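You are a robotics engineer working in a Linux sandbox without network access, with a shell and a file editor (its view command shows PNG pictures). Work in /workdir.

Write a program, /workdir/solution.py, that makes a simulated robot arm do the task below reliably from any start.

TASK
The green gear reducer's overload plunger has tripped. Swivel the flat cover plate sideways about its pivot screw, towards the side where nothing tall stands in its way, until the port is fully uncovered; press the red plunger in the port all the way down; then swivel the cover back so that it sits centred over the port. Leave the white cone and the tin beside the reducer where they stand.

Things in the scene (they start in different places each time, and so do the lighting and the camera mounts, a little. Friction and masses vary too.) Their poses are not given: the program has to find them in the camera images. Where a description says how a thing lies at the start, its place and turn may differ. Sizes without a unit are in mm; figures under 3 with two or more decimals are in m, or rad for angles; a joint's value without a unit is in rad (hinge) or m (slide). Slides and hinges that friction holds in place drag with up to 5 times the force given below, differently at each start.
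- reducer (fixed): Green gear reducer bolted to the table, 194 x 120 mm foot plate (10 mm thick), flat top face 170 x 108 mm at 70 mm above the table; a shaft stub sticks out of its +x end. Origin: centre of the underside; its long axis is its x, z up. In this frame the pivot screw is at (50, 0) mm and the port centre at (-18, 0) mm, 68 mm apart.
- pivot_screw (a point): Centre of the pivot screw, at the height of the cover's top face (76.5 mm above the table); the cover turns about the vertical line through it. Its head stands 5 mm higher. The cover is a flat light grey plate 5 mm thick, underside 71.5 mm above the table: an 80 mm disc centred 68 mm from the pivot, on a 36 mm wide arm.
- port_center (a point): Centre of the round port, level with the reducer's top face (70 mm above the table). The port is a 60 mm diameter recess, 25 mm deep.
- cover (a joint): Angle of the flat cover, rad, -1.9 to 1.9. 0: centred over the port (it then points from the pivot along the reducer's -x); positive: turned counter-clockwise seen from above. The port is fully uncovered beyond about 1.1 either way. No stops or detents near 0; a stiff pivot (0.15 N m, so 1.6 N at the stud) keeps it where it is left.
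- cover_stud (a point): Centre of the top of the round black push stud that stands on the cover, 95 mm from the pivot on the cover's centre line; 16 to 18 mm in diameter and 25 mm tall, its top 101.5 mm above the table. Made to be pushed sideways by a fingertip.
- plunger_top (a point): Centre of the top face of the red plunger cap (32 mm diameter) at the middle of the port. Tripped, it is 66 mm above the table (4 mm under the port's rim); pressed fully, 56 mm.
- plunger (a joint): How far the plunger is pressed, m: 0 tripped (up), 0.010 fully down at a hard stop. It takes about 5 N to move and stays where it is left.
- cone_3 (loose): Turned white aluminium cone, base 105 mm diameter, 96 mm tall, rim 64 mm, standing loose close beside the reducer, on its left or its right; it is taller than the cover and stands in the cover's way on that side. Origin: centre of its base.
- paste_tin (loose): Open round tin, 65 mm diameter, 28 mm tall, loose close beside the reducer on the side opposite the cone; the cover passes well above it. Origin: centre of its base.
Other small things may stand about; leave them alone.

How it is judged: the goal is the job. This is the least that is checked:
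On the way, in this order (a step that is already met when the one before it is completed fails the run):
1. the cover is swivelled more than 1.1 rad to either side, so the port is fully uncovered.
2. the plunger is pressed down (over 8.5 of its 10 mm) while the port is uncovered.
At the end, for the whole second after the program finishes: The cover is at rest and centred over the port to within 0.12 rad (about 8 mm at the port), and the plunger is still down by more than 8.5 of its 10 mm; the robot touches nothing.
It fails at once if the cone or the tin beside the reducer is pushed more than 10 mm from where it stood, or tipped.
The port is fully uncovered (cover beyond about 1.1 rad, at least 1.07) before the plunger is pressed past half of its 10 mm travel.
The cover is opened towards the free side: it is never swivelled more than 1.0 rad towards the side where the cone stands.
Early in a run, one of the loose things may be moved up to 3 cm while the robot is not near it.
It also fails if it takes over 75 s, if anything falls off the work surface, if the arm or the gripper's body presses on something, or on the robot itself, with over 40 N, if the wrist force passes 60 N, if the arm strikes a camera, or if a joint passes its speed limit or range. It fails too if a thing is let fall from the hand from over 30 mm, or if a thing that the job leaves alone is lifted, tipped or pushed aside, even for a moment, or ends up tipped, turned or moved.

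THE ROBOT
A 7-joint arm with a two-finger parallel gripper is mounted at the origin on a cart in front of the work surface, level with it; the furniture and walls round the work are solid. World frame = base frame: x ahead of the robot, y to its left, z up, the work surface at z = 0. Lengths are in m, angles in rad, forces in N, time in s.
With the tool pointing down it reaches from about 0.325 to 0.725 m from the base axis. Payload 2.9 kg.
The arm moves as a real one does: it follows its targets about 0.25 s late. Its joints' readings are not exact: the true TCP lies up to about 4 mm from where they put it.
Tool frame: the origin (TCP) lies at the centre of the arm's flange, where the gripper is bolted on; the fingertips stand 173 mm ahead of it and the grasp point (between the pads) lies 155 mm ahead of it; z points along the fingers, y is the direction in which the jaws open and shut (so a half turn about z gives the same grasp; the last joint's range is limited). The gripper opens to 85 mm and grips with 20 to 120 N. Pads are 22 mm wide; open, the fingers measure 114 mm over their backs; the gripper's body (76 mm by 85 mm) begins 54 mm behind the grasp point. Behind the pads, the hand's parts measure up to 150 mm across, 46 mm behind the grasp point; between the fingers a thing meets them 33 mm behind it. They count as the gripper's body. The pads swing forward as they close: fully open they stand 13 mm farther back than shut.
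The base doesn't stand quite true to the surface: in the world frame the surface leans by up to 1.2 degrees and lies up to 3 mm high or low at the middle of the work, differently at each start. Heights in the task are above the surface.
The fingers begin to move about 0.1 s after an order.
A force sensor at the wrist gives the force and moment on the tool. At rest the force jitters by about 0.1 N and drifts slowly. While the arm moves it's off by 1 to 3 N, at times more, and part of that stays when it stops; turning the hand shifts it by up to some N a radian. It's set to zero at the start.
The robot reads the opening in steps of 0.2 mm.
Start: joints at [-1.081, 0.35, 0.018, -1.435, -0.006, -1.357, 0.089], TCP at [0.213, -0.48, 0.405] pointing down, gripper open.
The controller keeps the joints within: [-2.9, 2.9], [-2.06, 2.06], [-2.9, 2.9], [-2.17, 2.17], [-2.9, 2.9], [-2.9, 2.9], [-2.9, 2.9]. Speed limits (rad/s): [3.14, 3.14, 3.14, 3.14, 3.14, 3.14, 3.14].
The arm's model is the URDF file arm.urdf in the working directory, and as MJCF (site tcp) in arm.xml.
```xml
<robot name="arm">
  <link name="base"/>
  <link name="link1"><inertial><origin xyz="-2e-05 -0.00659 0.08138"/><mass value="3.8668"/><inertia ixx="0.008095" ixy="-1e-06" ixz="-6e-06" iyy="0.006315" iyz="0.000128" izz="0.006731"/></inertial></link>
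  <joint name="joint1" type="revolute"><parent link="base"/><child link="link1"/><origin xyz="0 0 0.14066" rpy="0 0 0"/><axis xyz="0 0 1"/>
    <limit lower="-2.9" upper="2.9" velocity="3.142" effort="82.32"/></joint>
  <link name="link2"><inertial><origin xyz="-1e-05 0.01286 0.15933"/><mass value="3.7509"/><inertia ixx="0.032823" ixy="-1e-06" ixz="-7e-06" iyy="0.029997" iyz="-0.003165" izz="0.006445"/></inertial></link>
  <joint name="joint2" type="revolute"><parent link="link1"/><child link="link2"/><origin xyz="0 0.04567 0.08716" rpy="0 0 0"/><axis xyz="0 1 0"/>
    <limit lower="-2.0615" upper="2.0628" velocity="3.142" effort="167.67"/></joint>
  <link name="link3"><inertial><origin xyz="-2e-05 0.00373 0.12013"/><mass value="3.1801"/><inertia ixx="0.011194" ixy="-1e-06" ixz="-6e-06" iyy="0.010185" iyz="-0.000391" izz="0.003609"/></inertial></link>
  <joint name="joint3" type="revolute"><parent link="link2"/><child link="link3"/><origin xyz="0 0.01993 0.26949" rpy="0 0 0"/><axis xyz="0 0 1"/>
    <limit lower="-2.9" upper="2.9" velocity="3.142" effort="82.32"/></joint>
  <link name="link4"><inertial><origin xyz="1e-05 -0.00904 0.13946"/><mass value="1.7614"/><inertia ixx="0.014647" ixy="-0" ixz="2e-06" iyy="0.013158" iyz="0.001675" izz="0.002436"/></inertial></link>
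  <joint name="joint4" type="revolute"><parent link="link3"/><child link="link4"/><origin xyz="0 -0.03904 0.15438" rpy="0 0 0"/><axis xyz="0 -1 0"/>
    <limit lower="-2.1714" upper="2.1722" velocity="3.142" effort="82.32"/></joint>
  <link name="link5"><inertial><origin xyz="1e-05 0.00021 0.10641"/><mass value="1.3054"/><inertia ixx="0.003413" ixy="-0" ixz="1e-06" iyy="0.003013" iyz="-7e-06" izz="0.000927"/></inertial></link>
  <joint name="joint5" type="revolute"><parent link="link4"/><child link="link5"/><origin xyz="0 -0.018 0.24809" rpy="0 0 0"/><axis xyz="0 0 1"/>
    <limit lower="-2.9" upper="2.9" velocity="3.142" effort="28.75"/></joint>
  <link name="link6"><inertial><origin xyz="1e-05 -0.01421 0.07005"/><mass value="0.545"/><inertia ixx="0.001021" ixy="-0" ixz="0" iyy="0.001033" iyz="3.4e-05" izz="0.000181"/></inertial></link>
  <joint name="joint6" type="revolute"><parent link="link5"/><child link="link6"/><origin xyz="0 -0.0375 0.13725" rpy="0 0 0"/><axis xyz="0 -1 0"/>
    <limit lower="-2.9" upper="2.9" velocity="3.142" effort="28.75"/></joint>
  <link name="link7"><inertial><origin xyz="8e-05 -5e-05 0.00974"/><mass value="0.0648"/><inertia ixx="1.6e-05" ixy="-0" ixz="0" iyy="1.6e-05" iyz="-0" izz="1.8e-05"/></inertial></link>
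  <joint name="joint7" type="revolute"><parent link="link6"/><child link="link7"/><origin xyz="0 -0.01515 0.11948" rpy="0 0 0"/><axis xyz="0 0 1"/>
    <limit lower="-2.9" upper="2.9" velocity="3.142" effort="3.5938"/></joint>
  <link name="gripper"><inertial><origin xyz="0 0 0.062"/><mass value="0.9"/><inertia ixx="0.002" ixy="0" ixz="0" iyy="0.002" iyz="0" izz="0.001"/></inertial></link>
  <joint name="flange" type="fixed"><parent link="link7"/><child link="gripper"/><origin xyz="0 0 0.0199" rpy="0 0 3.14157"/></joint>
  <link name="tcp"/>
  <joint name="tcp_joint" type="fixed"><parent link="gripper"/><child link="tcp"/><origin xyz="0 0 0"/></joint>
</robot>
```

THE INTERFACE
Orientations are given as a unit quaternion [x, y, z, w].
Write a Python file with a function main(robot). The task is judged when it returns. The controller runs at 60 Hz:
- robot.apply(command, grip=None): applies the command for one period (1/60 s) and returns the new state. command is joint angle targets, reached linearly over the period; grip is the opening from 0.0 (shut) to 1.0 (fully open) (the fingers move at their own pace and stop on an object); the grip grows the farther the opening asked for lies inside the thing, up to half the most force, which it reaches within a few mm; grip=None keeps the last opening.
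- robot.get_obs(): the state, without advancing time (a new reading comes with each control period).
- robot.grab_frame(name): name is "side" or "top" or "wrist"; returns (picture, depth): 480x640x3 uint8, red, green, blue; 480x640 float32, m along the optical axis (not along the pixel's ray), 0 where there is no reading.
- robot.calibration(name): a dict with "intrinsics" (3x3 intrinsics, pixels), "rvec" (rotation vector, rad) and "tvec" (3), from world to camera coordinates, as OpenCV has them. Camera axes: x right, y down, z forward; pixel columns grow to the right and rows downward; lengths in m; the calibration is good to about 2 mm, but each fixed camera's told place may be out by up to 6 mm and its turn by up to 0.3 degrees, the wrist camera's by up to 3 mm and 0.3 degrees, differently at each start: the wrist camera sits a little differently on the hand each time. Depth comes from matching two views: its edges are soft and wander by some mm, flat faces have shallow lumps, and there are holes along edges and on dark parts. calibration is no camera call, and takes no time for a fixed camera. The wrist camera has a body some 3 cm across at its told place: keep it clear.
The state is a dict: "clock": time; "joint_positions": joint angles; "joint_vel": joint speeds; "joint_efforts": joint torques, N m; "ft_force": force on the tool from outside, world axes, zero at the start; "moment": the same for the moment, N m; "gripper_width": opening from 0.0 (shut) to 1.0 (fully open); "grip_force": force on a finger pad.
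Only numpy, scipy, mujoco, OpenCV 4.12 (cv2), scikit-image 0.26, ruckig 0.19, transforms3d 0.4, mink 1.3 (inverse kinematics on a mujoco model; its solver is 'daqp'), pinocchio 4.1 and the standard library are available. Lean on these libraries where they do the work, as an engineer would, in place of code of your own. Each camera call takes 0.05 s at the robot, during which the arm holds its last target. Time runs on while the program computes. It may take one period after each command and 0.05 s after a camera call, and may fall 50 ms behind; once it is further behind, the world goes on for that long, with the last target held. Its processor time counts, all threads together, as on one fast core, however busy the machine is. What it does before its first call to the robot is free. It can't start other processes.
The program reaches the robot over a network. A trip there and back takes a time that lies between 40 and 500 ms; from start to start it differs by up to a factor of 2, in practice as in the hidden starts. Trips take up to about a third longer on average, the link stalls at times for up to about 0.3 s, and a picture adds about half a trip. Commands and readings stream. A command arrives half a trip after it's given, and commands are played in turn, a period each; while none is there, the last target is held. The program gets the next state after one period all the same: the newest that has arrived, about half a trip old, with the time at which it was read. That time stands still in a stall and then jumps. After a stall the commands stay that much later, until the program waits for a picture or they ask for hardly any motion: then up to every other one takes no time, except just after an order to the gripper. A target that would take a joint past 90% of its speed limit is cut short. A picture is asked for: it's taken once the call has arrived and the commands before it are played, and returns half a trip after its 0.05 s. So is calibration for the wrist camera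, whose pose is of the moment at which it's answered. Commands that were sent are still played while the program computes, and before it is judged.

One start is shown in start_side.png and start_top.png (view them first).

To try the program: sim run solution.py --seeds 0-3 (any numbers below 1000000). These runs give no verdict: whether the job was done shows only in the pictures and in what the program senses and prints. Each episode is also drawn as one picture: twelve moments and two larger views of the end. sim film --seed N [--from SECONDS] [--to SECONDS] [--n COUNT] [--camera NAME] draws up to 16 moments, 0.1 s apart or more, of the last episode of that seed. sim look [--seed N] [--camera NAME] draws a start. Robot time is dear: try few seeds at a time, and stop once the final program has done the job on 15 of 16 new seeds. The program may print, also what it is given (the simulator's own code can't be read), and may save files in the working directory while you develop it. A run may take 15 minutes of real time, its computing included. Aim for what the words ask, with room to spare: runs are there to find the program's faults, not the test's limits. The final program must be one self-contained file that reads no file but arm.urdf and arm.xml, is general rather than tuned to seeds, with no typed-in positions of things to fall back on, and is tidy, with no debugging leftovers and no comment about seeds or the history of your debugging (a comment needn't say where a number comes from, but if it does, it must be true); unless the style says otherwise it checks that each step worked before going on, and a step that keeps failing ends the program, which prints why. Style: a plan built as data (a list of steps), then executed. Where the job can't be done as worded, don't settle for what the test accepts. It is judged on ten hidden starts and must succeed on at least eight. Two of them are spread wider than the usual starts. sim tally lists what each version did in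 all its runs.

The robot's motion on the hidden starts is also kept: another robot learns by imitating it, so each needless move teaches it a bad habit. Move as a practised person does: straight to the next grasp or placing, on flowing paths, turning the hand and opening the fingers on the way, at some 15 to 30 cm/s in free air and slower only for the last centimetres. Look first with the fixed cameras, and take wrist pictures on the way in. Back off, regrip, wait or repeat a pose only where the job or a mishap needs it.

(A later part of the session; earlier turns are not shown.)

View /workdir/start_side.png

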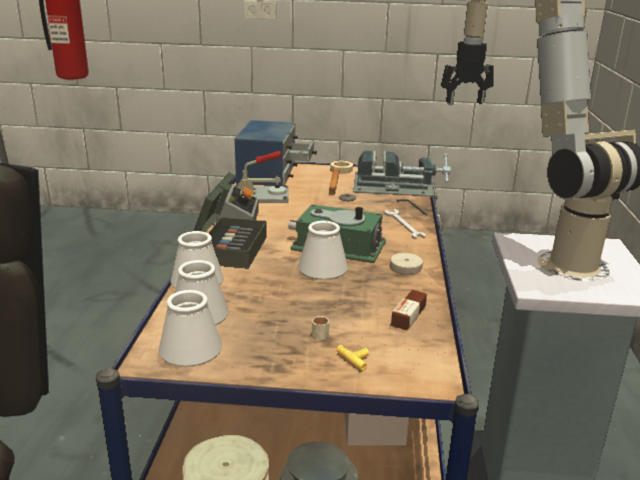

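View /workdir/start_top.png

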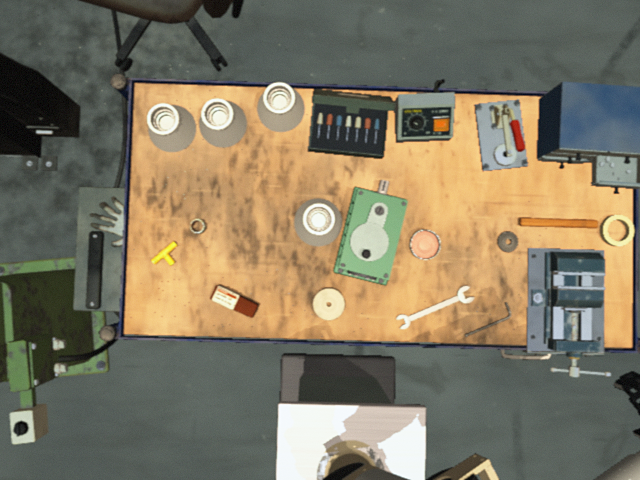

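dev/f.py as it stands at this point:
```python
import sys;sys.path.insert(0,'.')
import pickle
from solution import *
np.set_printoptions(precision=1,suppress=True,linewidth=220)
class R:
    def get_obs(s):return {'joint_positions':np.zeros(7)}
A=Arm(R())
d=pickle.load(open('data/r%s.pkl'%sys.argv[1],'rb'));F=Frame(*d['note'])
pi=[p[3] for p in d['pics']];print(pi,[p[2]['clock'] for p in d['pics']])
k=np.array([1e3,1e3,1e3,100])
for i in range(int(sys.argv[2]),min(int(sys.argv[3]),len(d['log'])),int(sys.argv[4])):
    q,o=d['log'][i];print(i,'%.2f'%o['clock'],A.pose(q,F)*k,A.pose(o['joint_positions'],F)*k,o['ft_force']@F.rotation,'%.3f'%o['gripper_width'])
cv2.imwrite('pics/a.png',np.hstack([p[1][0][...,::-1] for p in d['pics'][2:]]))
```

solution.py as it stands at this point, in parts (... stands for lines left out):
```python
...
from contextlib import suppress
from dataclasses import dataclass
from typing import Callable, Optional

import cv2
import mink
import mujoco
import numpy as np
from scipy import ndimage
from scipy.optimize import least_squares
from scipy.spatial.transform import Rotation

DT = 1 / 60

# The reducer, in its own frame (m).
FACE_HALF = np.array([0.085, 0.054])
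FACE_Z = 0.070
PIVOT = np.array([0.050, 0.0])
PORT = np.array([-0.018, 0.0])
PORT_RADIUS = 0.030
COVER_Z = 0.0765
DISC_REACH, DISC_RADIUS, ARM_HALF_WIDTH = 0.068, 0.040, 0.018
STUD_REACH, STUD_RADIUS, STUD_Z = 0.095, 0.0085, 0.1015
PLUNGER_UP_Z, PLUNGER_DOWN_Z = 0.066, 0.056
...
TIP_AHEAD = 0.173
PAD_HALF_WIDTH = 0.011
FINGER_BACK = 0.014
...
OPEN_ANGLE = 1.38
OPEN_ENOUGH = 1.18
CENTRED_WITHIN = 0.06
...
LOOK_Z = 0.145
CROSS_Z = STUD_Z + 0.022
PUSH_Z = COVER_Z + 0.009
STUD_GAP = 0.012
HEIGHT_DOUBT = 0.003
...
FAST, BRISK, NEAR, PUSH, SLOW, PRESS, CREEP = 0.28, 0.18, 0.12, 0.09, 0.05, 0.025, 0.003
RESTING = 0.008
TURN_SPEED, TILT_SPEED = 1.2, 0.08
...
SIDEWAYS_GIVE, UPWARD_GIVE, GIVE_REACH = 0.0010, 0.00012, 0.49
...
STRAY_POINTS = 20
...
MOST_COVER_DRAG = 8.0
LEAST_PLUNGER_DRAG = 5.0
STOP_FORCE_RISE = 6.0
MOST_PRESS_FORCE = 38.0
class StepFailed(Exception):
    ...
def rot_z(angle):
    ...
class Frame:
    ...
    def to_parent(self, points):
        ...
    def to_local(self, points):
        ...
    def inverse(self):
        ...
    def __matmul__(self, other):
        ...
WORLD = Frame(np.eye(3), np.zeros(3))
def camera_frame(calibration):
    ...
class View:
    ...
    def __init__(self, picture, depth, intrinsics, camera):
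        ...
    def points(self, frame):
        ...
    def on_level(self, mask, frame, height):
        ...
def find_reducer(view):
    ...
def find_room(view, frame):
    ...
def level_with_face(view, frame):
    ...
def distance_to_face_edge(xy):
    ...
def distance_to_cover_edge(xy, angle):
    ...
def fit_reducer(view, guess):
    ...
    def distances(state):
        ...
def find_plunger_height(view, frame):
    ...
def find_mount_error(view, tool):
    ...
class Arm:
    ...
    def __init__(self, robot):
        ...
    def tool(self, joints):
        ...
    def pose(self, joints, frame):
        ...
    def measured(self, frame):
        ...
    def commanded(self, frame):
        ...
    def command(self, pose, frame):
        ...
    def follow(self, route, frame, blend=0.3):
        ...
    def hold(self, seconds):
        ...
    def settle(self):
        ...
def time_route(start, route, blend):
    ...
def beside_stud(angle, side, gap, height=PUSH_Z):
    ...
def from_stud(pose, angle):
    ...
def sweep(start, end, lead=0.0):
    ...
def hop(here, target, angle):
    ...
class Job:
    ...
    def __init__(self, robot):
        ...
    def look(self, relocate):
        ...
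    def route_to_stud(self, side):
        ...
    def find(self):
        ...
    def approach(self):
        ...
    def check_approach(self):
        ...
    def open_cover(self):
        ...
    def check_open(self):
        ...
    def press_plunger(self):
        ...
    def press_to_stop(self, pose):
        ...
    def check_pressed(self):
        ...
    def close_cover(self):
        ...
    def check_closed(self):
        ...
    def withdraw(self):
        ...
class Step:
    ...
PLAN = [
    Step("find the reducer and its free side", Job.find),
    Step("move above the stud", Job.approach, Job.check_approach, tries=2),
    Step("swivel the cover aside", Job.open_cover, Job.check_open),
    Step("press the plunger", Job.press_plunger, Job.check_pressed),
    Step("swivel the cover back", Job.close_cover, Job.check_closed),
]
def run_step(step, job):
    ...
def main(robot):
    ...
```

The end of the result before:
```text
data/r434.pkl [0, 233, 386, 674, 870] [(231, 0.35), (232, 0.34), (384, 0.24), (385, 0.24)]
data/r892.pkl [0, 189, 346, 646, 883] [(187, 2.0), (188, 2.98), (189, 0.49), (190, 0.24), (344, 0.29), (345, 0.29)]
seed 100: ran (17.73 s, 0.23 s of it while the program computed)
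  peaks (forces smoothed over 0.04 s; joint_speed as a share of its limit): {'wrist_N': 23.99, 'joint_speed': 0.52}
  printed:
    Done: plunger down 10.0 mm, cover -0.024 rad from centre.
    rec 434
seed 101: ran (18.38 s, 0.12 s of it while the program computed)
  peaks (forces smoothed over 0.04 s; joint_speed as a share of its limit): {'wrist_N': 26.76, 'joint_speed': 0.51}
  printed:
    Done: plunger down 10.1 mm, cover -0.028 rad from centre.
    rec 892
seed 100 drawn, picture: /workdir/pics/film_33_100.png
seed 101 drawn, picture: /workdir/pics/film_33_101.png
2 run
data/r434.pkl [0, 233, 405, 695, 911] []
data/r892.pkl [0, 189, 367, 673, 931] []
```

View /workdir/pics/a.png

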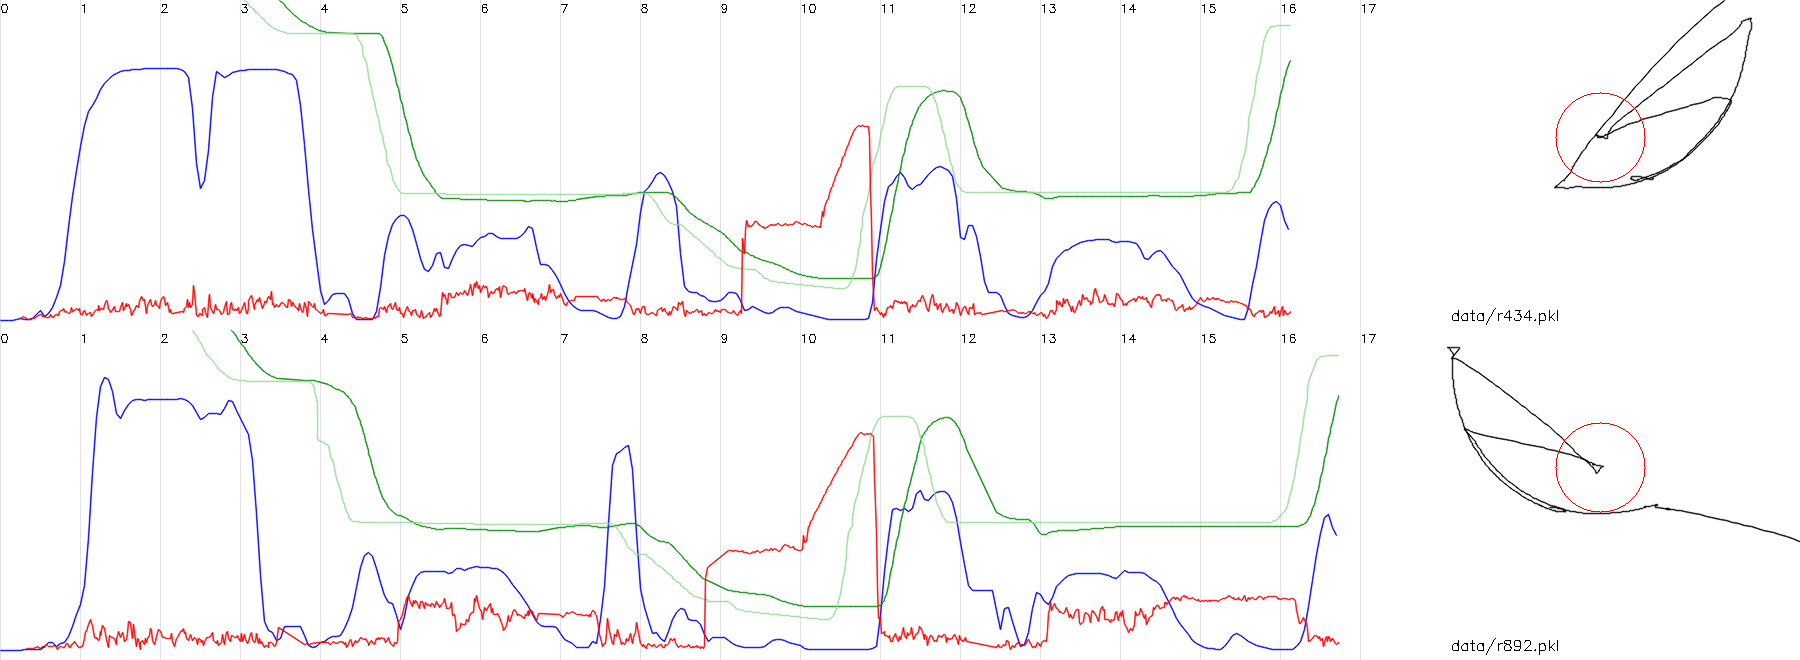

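```bash
cd /workdir; sed -i 's/^from scipy import ndimage/from scipy import ndimage/' solution.py; sed -n '1,75p;215,520p' solution.py; awk 'length>120' solution.py
```

```bash
cd /workdir; sim run solution.py --seeds 2000-2007 | grep -v -e drawn -e printed:
```

```text
"""Reset the reducer's overload plunger: swivel the cover aside, press, swivel it back.

The shut fingers are the only tool: their backs push the cover's stud, their tips
press the plunger. PLAN, at the end of the file, lists the steps and their checks.

A hand pose is (x, y, z, yaw) of the fingertips, with the fingers pointing down.
Unless a name says otherwise it is given in the reducer's frame.
"""
from contextlib import suppress
from dataclasses import dataclass
from typing import Callable, Optional

import cv2
import mink
import mujoco
import numpy as np
from scipy import ndimage
from scipy.optimize import least_squares
from scipy.spatial.transform import Rotation

DT = 1 / 60

# The reducer, in its own frame (m).
FACE_HALF = np.array([0.085, 0.054])
FACE_Z = 0.070
PIVOT = np.array([0.050, 0.0])
PORT = np.array([-0.018, 0.0])
PORT_RADIUS = 0.030
COVER_Z = 0.0765
DISC_REACH, DISC_RADIUS, ARM_HALF_WIDTH = 0.068, 0.040, 0.018
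STUD_REACH, STUD_RADIUS, STUD_Z = 0.095, 0.0085, 0.1015
PLUNGER_UP_Z, PLUNGER_DOWN_Z = 0.066, 0.056

# The shut hand, in the tool frame (m).
TIP_AHEAD = 0.173
PAD_HALF_WIDTH = 0.011
FINGER_BACK = 0.014

# The cover's angles (rad).
OPEN_ANGLE = 1.38
OPEN_ENOUGH = 1.18
CENTRED_WITHIN = 0.06

# Fingertip heights and gaps (m).
LOOK_Z = 0.145
CROSS_Z = STUD_Z + 0.022
PUSH_Z = COVER_Z + 0.009
STUD_GAP = 0.012
HEIGHT_DOUBT = 0.003

# Fingertip speeds (m/s) and the hand's turning and tilting speeds (rad/s).
FAST, BRISK, NEAR, PUSH, SLOW, PRESS, CREEP = 0.28, 0.18, 0.12, 0.09, 0.05, 0.025, 0.003
RESTING = 0.008
TURN_SPEED, TILT_SPEED = 1.2, 0.08

# How far the arm gives way under load (m/N). The upward give holds at a reach of
# GIVE_REACH (m) and is scaled with the square of the reach.
SIDEWAYS_GIVE, UPWARD_GIVE, GIVE_REACH = 0.0010, 0.00012, 0.49

# So many depth points may be noise rather than a thing.
STRAY_POINTS = 20

# Forces (N).
MOST_COVER_DRAG = 8.0
LEAST_PLUNGER_DRAG = 5.0
STOP_FORCE_RISE = 6.0
MOST_PRESS_FORCE = 38.0


class StepFailed(Exception):
    """A step did not have the effect it should; the message says why."""


def rot_z(angle):
    return Rotation.from_euler("z", angle).as_matrix()
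        raise StepFailed("the wrist camera does not see the cover")
    first_angle = np.median(np.arctan2(-cover[:, 1], -cover[:, 0]))

    def distances(state):
        turn = rot_z(state[2])[:2, :2]
        return (distance_to_face_edge((at_face_level - state[:2]) @ turn),
                -distance_to_cover_edge((at_cover_level - state[:2]) @ turn, state[3]))

    state = np.array([0, 0, 0, first_angle])
    for scale in (0.006, 0.0007):
        state = least_squares(lambda s: np.maximum(*distances(s)), state, loss="cauchy", f_scale=scale,
                              x_scale=[1, 1, 10, 10], xtol=1e-4, ftol=1e-4, max_nfev=25).x
    face_hits, cover_hits = (np.sum(np.abs(d) < 0.001) for d in distances(state))
    if face_hits < 150 or cover_hits < 60:
        raise StepFailed("the edges in the wrist view do not match the reducer and its cover")
    return frame @ Frame(rot_z(state[2]), np.r_[state[:2], 0]), state[3]


def find_plunger_height(view, frame):
    points = view.points(frame)[view.red & view.valid]
    cap = points[np.linalg.norm(points[:, :2] - PORT, axis=1) < 0.012]
    if len(cap) < 100:
        raise StepFailed("the red plunger is not to be seen in the port")
    return float(np.median(cap[:, 2]))


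def find_mount_error(view, tool):
    """How far, across the tool's axis, the wrist camera sees the shut pads off their place."""
    points = view.points(tool)[view.valid]
    fingers = points[np.all(np.abs(points - [PAD_HALF_WIDTH, 0, 0.152]) < [0.010, 0.020, 0.008], axis=1)]
    if len(fingers) < 300:
        raise StepFailed("the wrist camera does not see the shut fingers")
    pads = fingers[fingers[:, 0] > np.percentile(fingers[:, 0], 80) - 0.0015]
    return np.array([np.median(pads[:, 0]) - PAD_HALF_WIDTH, np.percentile(pads[:, 1], [10, 90]).mean(), 0])


# ---------------------------------------------------------------- moving

class Arm:
    """Streams fingertip poses to the robot and keeps its newest state."""

    def __init__(self, robot):
        self.robot = robot
        self.model = mujoco.MjModel.from_xml_path("arm.xml")
        self.data = mujoco.MjData(self.model)
        self.configuration = mink.Configuration(self.model)
        self.reach = mink.FrameTask("tcp", "site", position_cost=1.0, orientation_cost=0.5, lm_damping=1e-3)
        self.posture = mink.PostureTask(self.model, cost=1e-3)
        self.limits = [mink.ConfigurationLimit(self.model, min_distance_from_limits=0.02),
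                       mink.VelocityLimit(self.model, {f"joint{i}": 2.0 for i in range(1, 8)})]
        self.state = robot.get_obs()
        self.configuration.update(np.array(self.state["joint_positions"]))
        self.posture.set_target_from_configuration(self.configuration)
        self.pointing = self.tool(self.configuration.q).rotation[:, 2]

    def tool(self, joints):
        self.data.qpos[:] = joints
        mujoco.mj_kinematics(self.model, self.data)
        site = self.data.site("tcp")
        return Frame(site.xmat.reshape(3, 3).copy(), site.xpos.copy())

    def pose(self, joints, frame):
        tool = frame.inverse() @ self.tool(joints)
        return np.r_[tool.to_parent(np.array([0, 0, TIP_AHEAD])), np.arctan2(*tool.rotation[1::-1, 0])]

    def measured(self, frame):
        return self.pose(self.state["joint_positions"], frame)

    def commanded(self, frame):
        return self.pose(self.configuration.q, frame)

    def command(self, pose, frame):
        """Aim the fingertips at `pose` for one period; the hand eases into the frame's tilt."""
        rotation = frame.rotation @ rot_z(pose[3]) @ np.diag([1.0, -1.0, -1.0])
        lean = np.cross(rotation[:, 2], self.pointing)
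        lean -= lean * min(1.0, TILT_SPEED * DT / max(np.linalg.norm(lean), 1e-9))
        rotation = Rotation.from_rotvec(lean).as_matrix() @ rotation
        self.pointing = rotation[:, 2]
        flange = frame.to_parent(pose[:3]) - TIP_AHEAD * rotation[:, 2]
        self.reach.set_target(mink.SE3.from_rotation_and_translation(mink.SO3.from_matrix(rotation), flange))
        velocity = mink.solve_ik(self.configuration, [self.reach, self.posture], DT, "daqp",
                                 damping=1e-6, limits=self.limits)
        self.configuration.integrate_inplace(velocity, DT)
        self.state = self.robot.apply(self.configuration.q, 0.0)

    def follow(self, route, frame, blend=0.3):
        """Run through `route`; returns the states read on the way."""
        states = []
        for pose in time_route(self.commanded(frame), route, blend):
            self.command(pose, frame)
            states.append(self.state)
            if np.linalg.norm(self.commanded(frame)[:3] - pose[:3]) > 0.006:
                raise StepFailed("the path leaves the arm's reach")
        return states

    def hold(self, seconds):
        for _ in range(round(seconds / DT)):
            self.state = self.robot.apply(self.configuration.q, 0.0)

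    def settle(self):
        """Hold the last target until the arm, which lags it, has come to rest."""
        self.hold(0.45)
        for _ in range(round(1.0 / DT)):
            joints, speeds = self.state["joint_positions"], self.state["joint_vel"]
            step = self.pose(joints + DT * speeds, WORLD) - self.pose(joints, WORLD)
            if np.linalg.norm(step[:3]) < RESTING * DT:
                return
            self.hold(DT)


def time_route(start, route, blend):
    """One pose per period along `route`, a list of (pose, speed).

    Speed changes and corners are blended over `blend` seconds.
    """
    poses = np.array([start] + [pose for pose, _ in route], dtype=float)
    poses[:, 3] = np.unwrap(poses[:, 3])
    steps = np.diff(poses, axis=0)
    durations = np.maximum(np.linalg.norm(steps[:, :3], axis=1) / [speed for _, speed in route],
                           np.abs(steps[:, 3]) / TURN_SPEED)
    knots = np.r_[0, np.cumsum(durations + 1e-6)]
    window = np.hanning(round(blend / DT) + 2)
    times = np.arange(1 - len(window), knots[-1] / DT + len(window)) * DT
    return np.column_stack([np.convolve(np.interp(times, knots, column), window / window.sum(), "valid")
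                            for column in poses.T])


def beside_stud(angle, side, gap, height=PUSH_Z):
    """The hand square to the cover at `angle`, `gap` off the stud.

    `side` is +1 for the side of the stud that faces greater angles, -1 for the other.
    """
    offset = np.array([-STUD_REACH, -side * (STUD_RADIUS + FINGER_BACK + gap), height])
    return np.r_[np.r_[PIVOT, 0] + rot_z(angle) @ offset, angle]


def from_stud(pose, angle):
    """The fingertips' offset from the stud: towards the pivot, and towards greater angles."""
    x, y = (pose[:2] - PIVOT) @ rot_z(angle)[:2, :2]
    return x + STUD_REACH, -y


def sweep(start, end, lead=0.0):
    """The route that pushes the stud from one angle to another, aimed `lead` (m) beyond it."""
    side = -np.sign(end - start)
    stroke = [(beside_stud(angle, side, -lead), SLOW if abs(end - angle) < 0.12 else PUSH)
              for angle in np.linspace(start, end, 30)]
    return [(beside_stud(start, side, 0), SLOW)] + stroke


def hop(here, target, angle):
    """The route to `target` that passes over the stud of a cover at `angle`."""
    way = target - here
    distance = np.linalg.norm(way[:2])
    route = []
    if here[2] < CROSS_Z:
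        slant = np.clip(np.hypot(*from_stud(here, angle)) - 0.04, 0, 0.035)
        crest = here + way * min(1.0, slant / max(distance, 1e-6))
        route = [(np.r_[here[:2], max(here[2], CROSS_Z - slant), here[3]], BRISK),
                 (np.r_[crest[:2], CROSS_Z, crest[3]], BRISK)]
    return route + [(np.r_[target[:2], CROSS_Z, target[3]], BRISK), (target, NEAR)]


# ---------------------------------------------------------------- the job

class Job:
    """What is known of the scene, and the actions and checks that the plan is made of."""

    def __init__(self, robot):
        self.robot = robot
        self.arm = Arm(robot)
        wrist = robot.calibration("wrist")
        self.intrinsics = np.asarray(wrist["intrinsics"])
        self.mount = self.arm.tool(robot.get_obs()["joint_positions"]).inverse() @ camera_frame(wrist)
        self.frame = None
        self.free_side = None
        self.angle = 0.0
        self.cover_drag = 0.0
        self.plunger_drag = LEAST_PLUNGER_DRAG
        self.plunger_height = PLUNGER_UP_Z

    def look(self, relocate):
        """Measure the cover's angle in a wrist picture; returns the view and the reducer's frame in it.

        A picture from a nearly resting arm may also `relocate` the reducer. One from a moving
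        arm serves only for measures relative to the reducer.
        """
        self.arm.hold(0.3 if relocate else 0.15)
        for tries_left in (2, 1, 0):
            picture, depth = self.robot.grab_frame("wrist")
            tool = self.arm.tool(self.robot.get_obs()["joint_positions"])
            view = View(picture, depth, self.intrinsics, tool @ self.mount)
            try:
                view.camera = tool @ Frame(self.mount.rotation, self.mount.origin - find_mount_error(view, tool))
                frame, self.angle = fit_reducer(view, self.frame)
            except StepFailed:
                if not tries_left:
                    raise
                self.arm.hold(0.2)
                continue
            if relocate:
                self.frame = frame
            return view, frame

    def route_to_stud(self, side):
        """The route to the given side of the stud; empty if the fingers are there already."""
        here = self.arm.commanded(self.frame)
        along, across = from_stud(self.arm.measured(self.frame), self.angle)
        if here[2] < STUD_Z and abs(along) < 0.008 and 0 < side * across < 0.05:
            return []
        return hop(here, beside_stud(self.angle, side, STUD_GAP), self.angle)

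    def find(self):
        top = self.robot.calibration("top")
        view = View(*self.robot.grab_frame("top"), np.asarray(top["intrinsics"]), camera_frame(top))
        self.frame = find_reducer(view)
        room = find_room(view, self.frame)
        if min(room.values()) > 2 * STUD_REACH:
            raise StepFailed("the cone is not to be seen beside the reducer")
        self.free_side = max(room, key=room.get)

    def approach(self):
        """Swing round the base to just above the stud, shutting the fingers on the way."""
        start = self.arm.commanded(self.frame)
        end = beside_stud(0, -self.free_side, STUD_GAP, LOOK_Z)
        x, y, z = self.frame.to_parent(np.array([start[:3], end[:3]])).T
        ends = np.c_[np.hypot(x, y), np.arctan2(y, x), z, np.unwrap([start[3], end[3]])]
        radius, bearing, height, yaw = np.linspace(*ends, 40)[1:].T
        arc = self.frame.to_local(np.c_[radius * np.cos(bearing), radius * np.sin(bearing), height])
        self.arm.follow([(pose, FAST) for pose in np.c_[arc, yaw]], self.frame, blend=0.7)

    def check_approach(self):
        if find_room(*self.look(relocate=True))[self.free_side] < DISC_REACH + DISC_RADIUS:
            raise StepFailed("something tall stands in the cover's way on both sides")

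    def open_cover(self):
        """Push the stud towards the free side, noting how hard the cover drags."""
        side, start = self.free_side, self.angle
        unloaded = np.asarray(self.arm.state["ft_force"])
        states = self.arm.follow(self.route_to_stud(-side) + sweep(start, side * OPEN_ANGLE), self.frame)
        yaws = [self.arm.pose(state["joint_positions"], self.frame)[3] for state in states]
        drags = [side * ((state["ft_force"] - unloaded) @ self.frame.rotation @ rot_z(yaw))[1]
                 for state, yaw in zip(states, yaws) if 0.2 < side * (yaw - start) < 0.8]
        if drags:
            self.cover_drag = np.clip(np.median(drags), self.cover_drag, MOST_COVER_DRAG)

    def check_open(self):
        view, frame = self.look(relocate=True)
        if self.free_side * self.angle < OPEN_ENOUGH:
            raise StepFailed(f"the cover stands at {self.angle:.2f} rad and the port is not clear")
        self.plunger_height = find_plunger_height(view, frame)

    def press_plunger(self):
        """Press the plunger home, then go round to the stud's far side, where the port is in view."""
        here = self.arm.commanded(self.frame)
        over_port = np.r_[PORT, PUSH_Z, here[3]]
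        if self.free_side * from_stud(here, self.angle)[1] < 0:
            route = [(over_port, BRISK)]
        else:
            route = hop(here, over_port, self.angle)
        ready = np.r_[PORT, PLUNGER_UP_Z + 0.008, here[3]]
        self.arm.follow(route + [(ready, SLOW)], self.frame)
        self.press_to_stop(ready)
        self.arm.follow(self.route_to_stud(self.free_side), self.frame)

    def press_to_stop(self, pose):
        """Lower the fingertips from `pose` until the force rises at the plunger's hard stop.

        The readings come too late to stop a quick press, so the hand moves briskly only to the
        highest level at which the stop can be, and creeps from there. That level is known better
        once the plunger's drag and the height of the first touch have been felt.
        """
        top = self.plunger_height
        give = UPWARD_GIVE * (np.linalg.norm(self.frame.to_parent(pose[:3])[:2]) / GIVE_REACH) ** 2
        heights, forces = [], []
        while pose[2] > PLUNGER_DOWN_Z - HEIGHT_DOUBT - 1.5 * give * MOST_PRESS_FORCE:
            heights.append(self.arm.measured(self.frame)[2])
            forces.append(self.arm.state["ft_force"] @ self.frame.rotation[:, 2])
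            z, force = np.array(heights), np.array(forces)
            free = force[z > top + HEIGHT_DOUBT]
            force -= np.median(free) if len(free) else force[0]

            drag, stop = self.plunger_drag, PLUNGER_DOWN_Z + HEIGHT_DOUBT
            sliding = (z < top - HEIGHT_DOUBT) & (z > PLUNGER_DOWN_Z + HEIGHT_DOUBT)
            if sliding.any():
                drag = max(drag, np.median(force[sliding]))
                touching = (force > drag / 2) & (z < top + HEIGHT_DOUBT)
                if touching.any():
                    stop = PLUNGER_DOWN_Z + max(z[touching].max() - top, -HEIGHT_DOUBT)
            load = np.median(force[-3:])
            if load > MOST_PRESS_FORCE or (z[-1] < stop + 0.002 and load > drag + STOP_FORCE_RISE):
                self.plunger_drag = load  # should the plunger have stuck short, the next press is firmer
                return
            brisk_to = stop - give * (drag + STOP_FORCE_RISE / 2)
            pose[2] -= DT * np.clip((pose[2] - brisk_to) / 0.1, CREEP, PRESS)
            self.arm.command(pose, self.frame)

    def check_pressed(self):
        self.plunger_height = find_plunger_height(*self.look(relocate=False))
        if self.plunger_height > PLUNGER_DOWN_Z + 0.001:
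            raise StepFailed(f"the plunger is {1000 * (self.plunger_height - PLUNGER_DOWN_Z):.1f} mm short of its stop")

    def close_cover(self):
        """Push the stud back to the middle, allowing for the arm's give, and lift away."""
        side = np.sign(self.angle)
        lead = SIDEWAYS_GIVE * self.cover_drag
```

```text
seed 2000: ran (17.57 s, 0.11 s of it while the program computed)
  peaks (forces smoothed over 0.04 s; joint_speed as a share of its limit): {'wrist_N': 27.81, 'joint_speed': 0.43}
    Done: plunger down 10.0 mm, cover -0.037 rad from centre.
seed 2001: ran (17.47 s, 0.1 s of it while the program computed)
  peaks (forces smoothed over 0.04 s; joint_speed as a share of its limit): {'wrist_N': 22.5, 'joint_speed': 0.54}
    Done: plunger down 10.1 mm, cover +0.036 rad from centre.
seed 2002: ran (16.93 s, 0.05 s of it while the program computed)
  peaks (forces smoothed over 0.04 s; joint_speed as a share of its limit): {'wrist_N': 18.11, 'joint_speed': 0.44}
    Done: plunger down 10.0 mm, cover +0.029 rad from centre.
seed 2003: ran (16.21 s, 0.06 s of it while the program computed)
  peaks (forces smoothed over 0.04 s; joint_speed as a share of its limit): {'wrist_N': 24.65, 'joint_speed': 0.35}
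    Done: plunger down 10.1 mm, cover -0.017 rad from centre.
seed 2004: ran (17.89 s)
  peaks (forces smoothed over 0.04 s; joint_speed as a share of its limit): {'wrist_N': 26.56, 'joint_speed': 0.51}
    Done: plunger down 10.0 mm, cover -0.026 rad from centre.
seed 2005: ran (17.1 s, 0.12 s of it while the program computed)
  peaks (forces smoothed over 0.04 s; joint_speed as a share of its limit): {'wrist_N': 24.74, 'joint_speed': 0.48}
    Done: plunger down 10.0 mm, cover -0.031 rad from centre.
seed 2006: ran (17.77 s, 0.11 s of it while the program computed)
  peaks (forces smoothed over 0.04 s; joint_speed as a share of its limit): {'wrist_N': 22.79, 'joint_speed': 0.43}
    Done: plunger down 10.0 mm, cover -0.002 rad from centre.
seed 2007: ran (18.34 s, 0.1 s of it while the program computed)
  peaks (forces smoothed over 0.04 s; joint_speed as a share of its limit): {'wrist_N': 19.0, 'joint_speed': 0.44}
    Done: plunger down 10.1 mm, cover -0.001 rad from centre.
8 run
```

```bash
cd /workdir; sim run solution.py --seeds 2008-2015 | grep -v -e drawn -e printed:; sim tally solution.py; python - <<'E'
import cv2,glob,numpy as np
T=[]
for s in range(2000,2016):
    im=cv2.imread(sorted(glob.glob(f'pics/film_*_{s}.png'))[-1]);t=cv2.resize(im[675:,:600],(450,338));cv2.putText(t,str(s),(380,20),0,.6,(0,255,255),2);T.append(t)
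cv2.imwrite('pics/a.png',np.vstack([np.hstack(T[i:i+4]) for i in range(0,16,4)]))
T=[]
for s in range(2000,2016):
    im=cv2.imread(sorted(glob.glob(f'pics/film_*_{s}.png'))[-1]);T.append(np.hstack([im[70:200,60:240],im[450+70:450+200,960:1140]]))
cv2.imwrite('pics/b.png',cv2.resize(np.vstack([np.hstack(T[i:i+4]) for i in range(0,16,4)]),None,fx=1.35,fy=1.35))
E
```

View /workdir/pics/a.png

View /workdir/pics/b.png

```text
seed 2008: ran (16.63 s, 0.11 s of it while the program computed)
  peaks (forces smoothed over 0.04 s; joint_speed as a share of its limit): {'wrist_N': 26.95, 'joint_speed': 0.36}
    Done: plunger down 10.0 mm, cover +0.009 rad from centre.
seed 2009: ran (17.32 s, 0.11 s of it while the program computed)
  peaks (forces smoothed over 0.04 s; joint_speed as a share of its limit): {'wrist_N': 23.62, 'joint_speed': 0.41}
    Done: plunger down 10.1 mm, cover +0.027 rad from centre.
seed 2010: ran (17.86 s, 0.11 s of it while the program computed)
  peaks (forces smoothed over 0.04 s; joint_speed as a share of its limit): {'wrist_N': 29.86, 'joint_speed': 0.38}
    Done: plunger down 10.0 mm, cover +0.010 rad from centre.
seed 2011: ran (17.23 s, 0.1 s of it while the program computed)
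  peaks (forces smoothed over 0.04 s; joint_speed as a share of its limit): {'wrist_N': 25.45, 'joint_speed': 0.43}
    Done: plunger down 10.0 mm, cover -0.017 rad from centre.
seed 2012: ran (16.54 s, 0.1 s of it while the program computed)
  peaks (forces smoothed over 0.04 s; joint_speed as a share of its limit): {'wrist_N': 24.86, 'joint_speed': 0.45}
    Done: plunger down 10.0 mm, cover +0.025 rad from centre.
seed 2013: ran (17.17 s)
  peaks (forces smoothed over 0.04 s; joint_speed as a share of its limit): {'wrist_N': 27.45, 'joint_speed': 0.46}
    Done: plunger down 10.0 mm, cover +0.033 rad from centre.
seed 2014: ran (17.47 s, 0.1 s of it while the program computed)
  peaks (forces smoothed over 0.04 s; joint_speed as a share of its limit): {'wrist_N': 18.97, 'joint_speed': 0.38}
    Done: plunger down 10.0 mm, cover -0.029 rad from centre.
seed 2015: ran (17.06 s)
  peaks (forces smoothed over 0.04 s; joint_speed as a share of its limit): {'wrist_N': 24.62, 'joint_speed': 0.38}
    Done: plunger down 10.0 mm, cover -0.033 rad from centre.
8 run
version 1, dev/probe.py: 8 runs, on seeds 0-7; peak wrist force 1 N, highest fall 0 mm, largest shift of a thing to be left alone 0 mm
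version 2, dev/probe2.py: 4 runs, on seeds 0-3; peak wrist force 3 N, highest fall 0 mm, largest shift of a thing to be left alone 0 mm
version 3, dev/rec.py: 3 runs, on seeds 0-2; peak wrist force 48 N, highest fall 0 mm, largest shift of a thing to be left alone 0 mm
version 4, dev/rec.py: 8 runs, on seeds 0,4-5,7,100-101; peak wrist force 27 N, highest fall 0 mm, largest shift of a thing to be left alone 0 mm
version 5, dev/fault.py: 2 runs, on seeds 6-7; peak wrist force 30 N, highest fall 0 mm, largest shift of a thing to be left alone 0 mm
version 6, solution.py: 8 runs, on seeds 100-107; peak wrist force 27 N, highest fall 0 mm, largest shift of a thing to be left alone 0 mm
version 7, solution.py as it stands: 16 runs, on seeds 2000-2015; peak wrist force 30 N, highest fall 0 mm, largest shift of a thing to be left alone 0 mm
```

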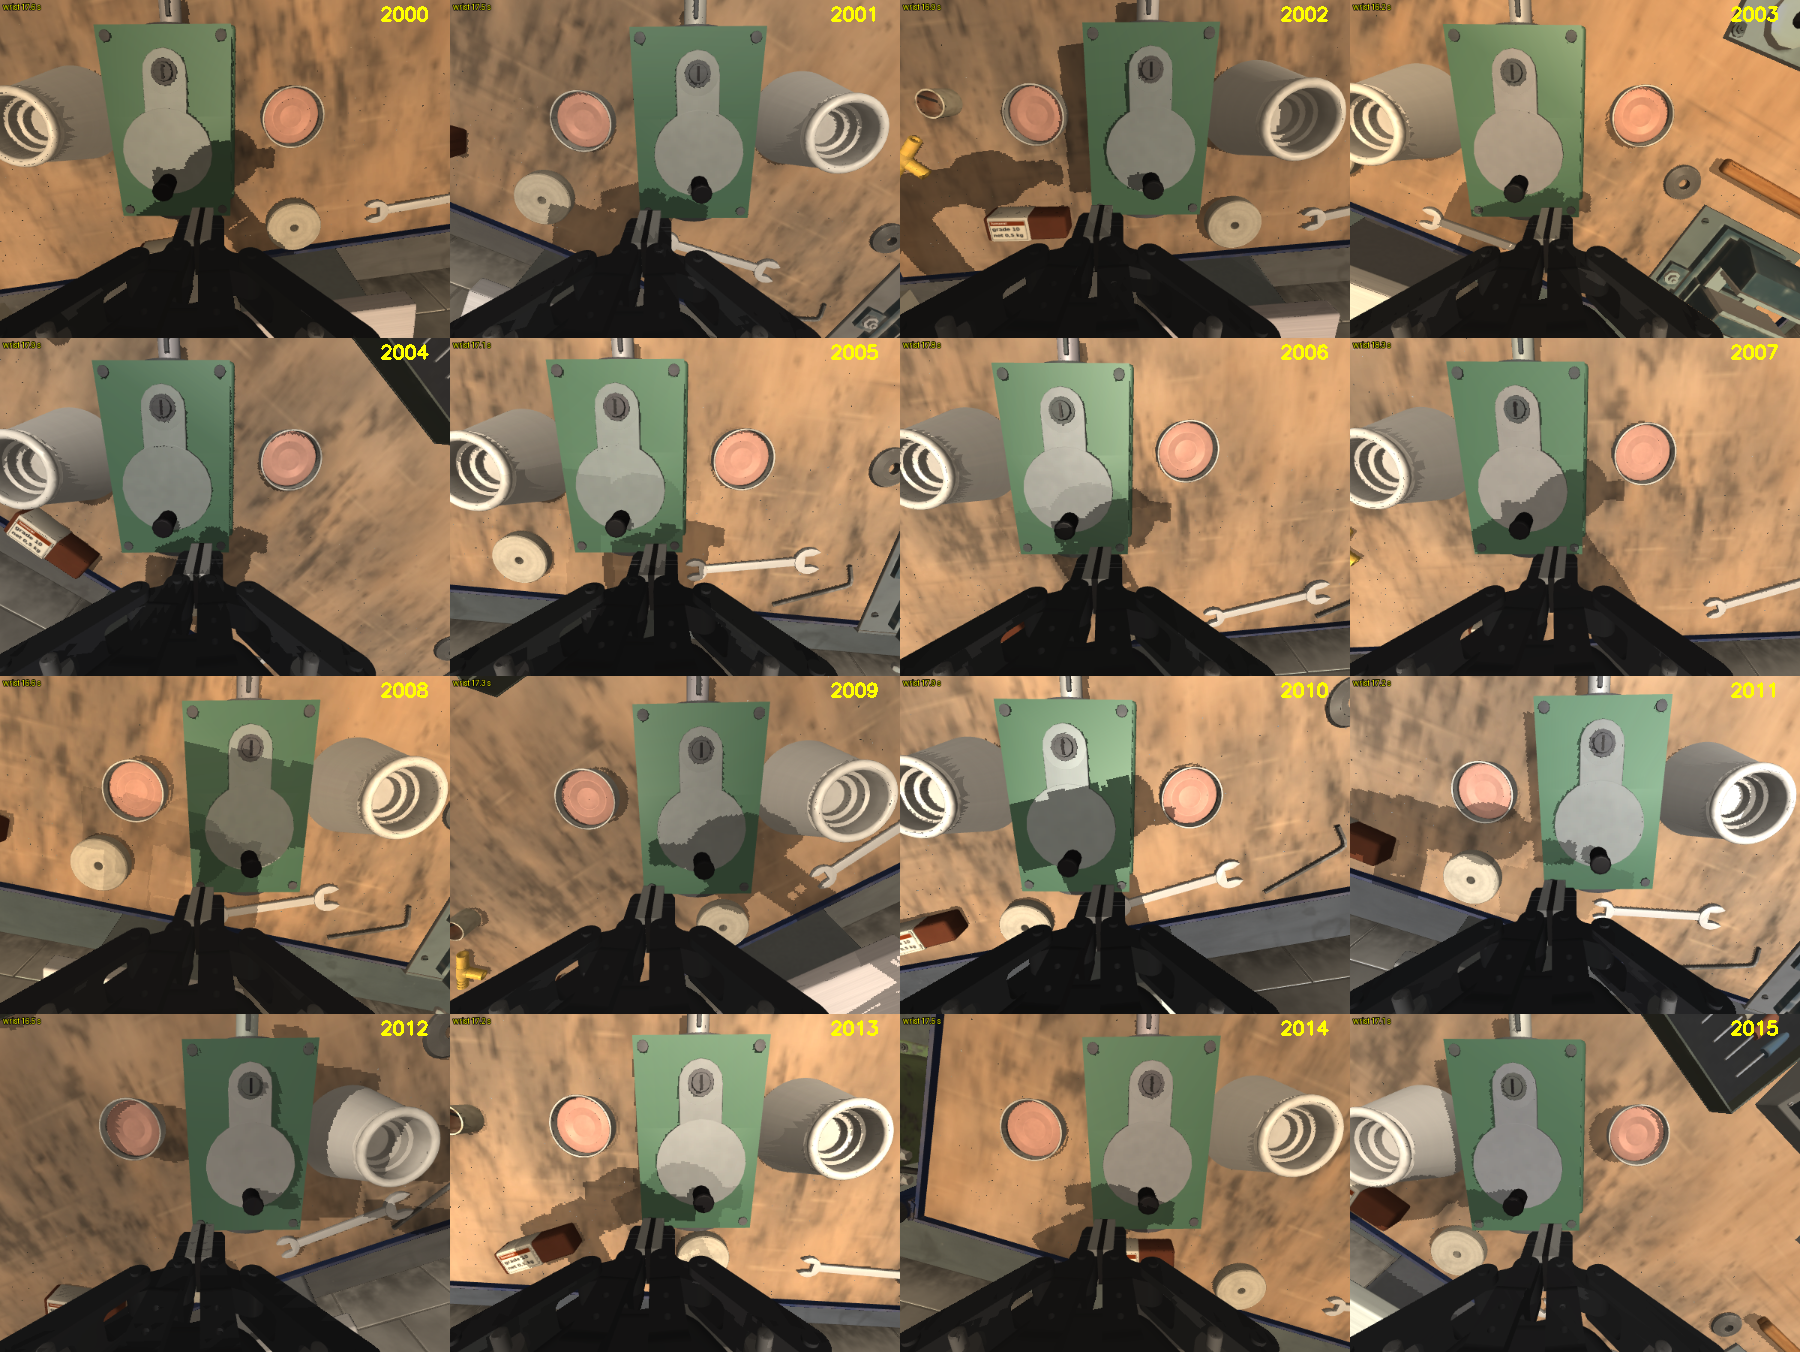

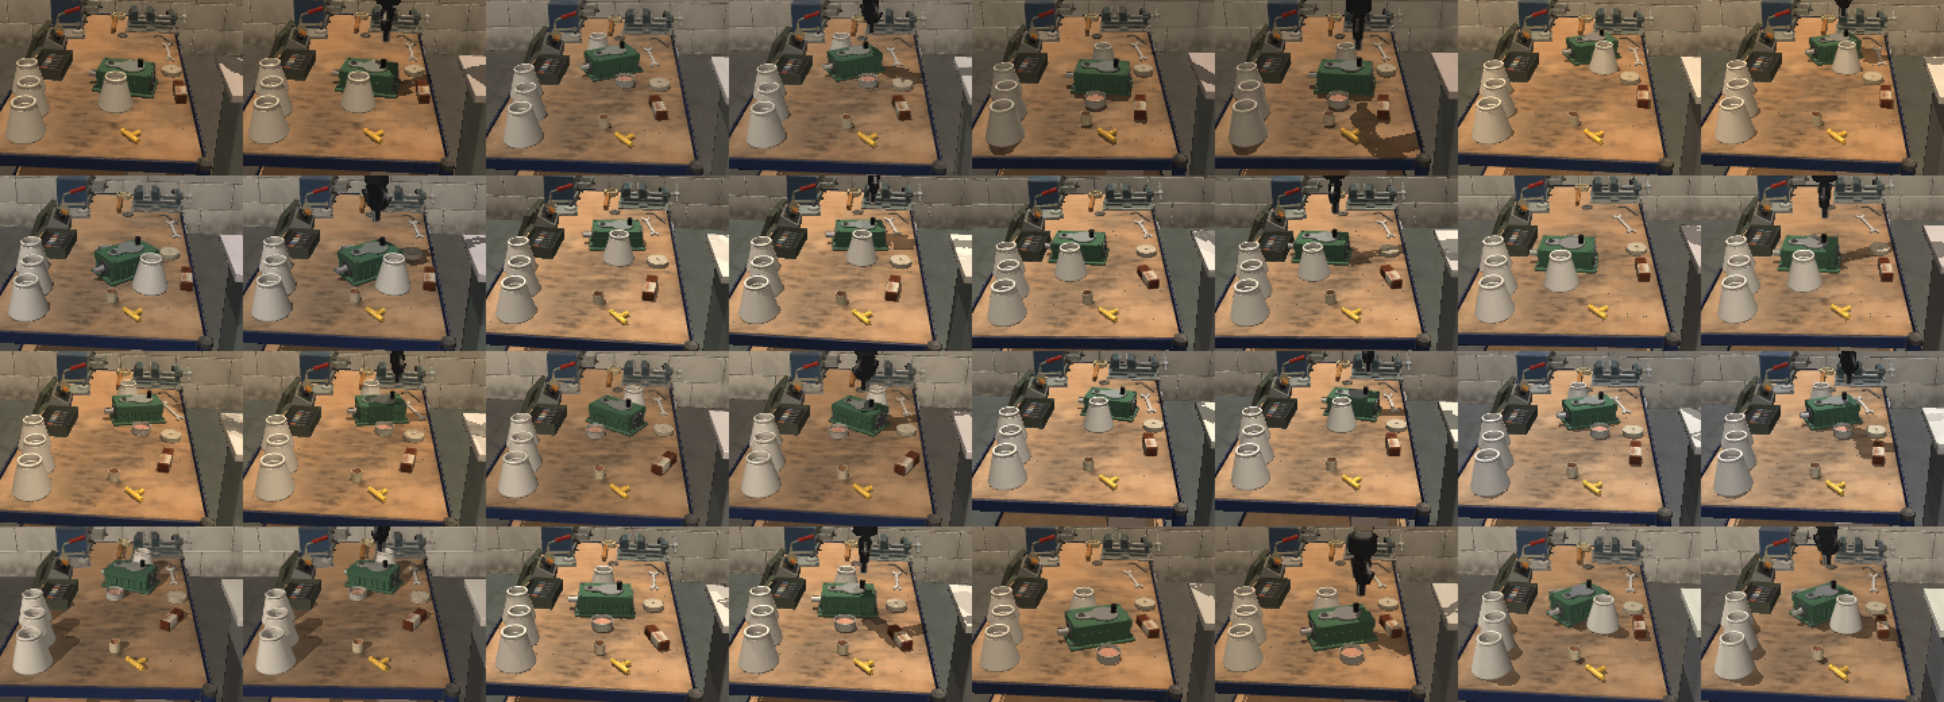

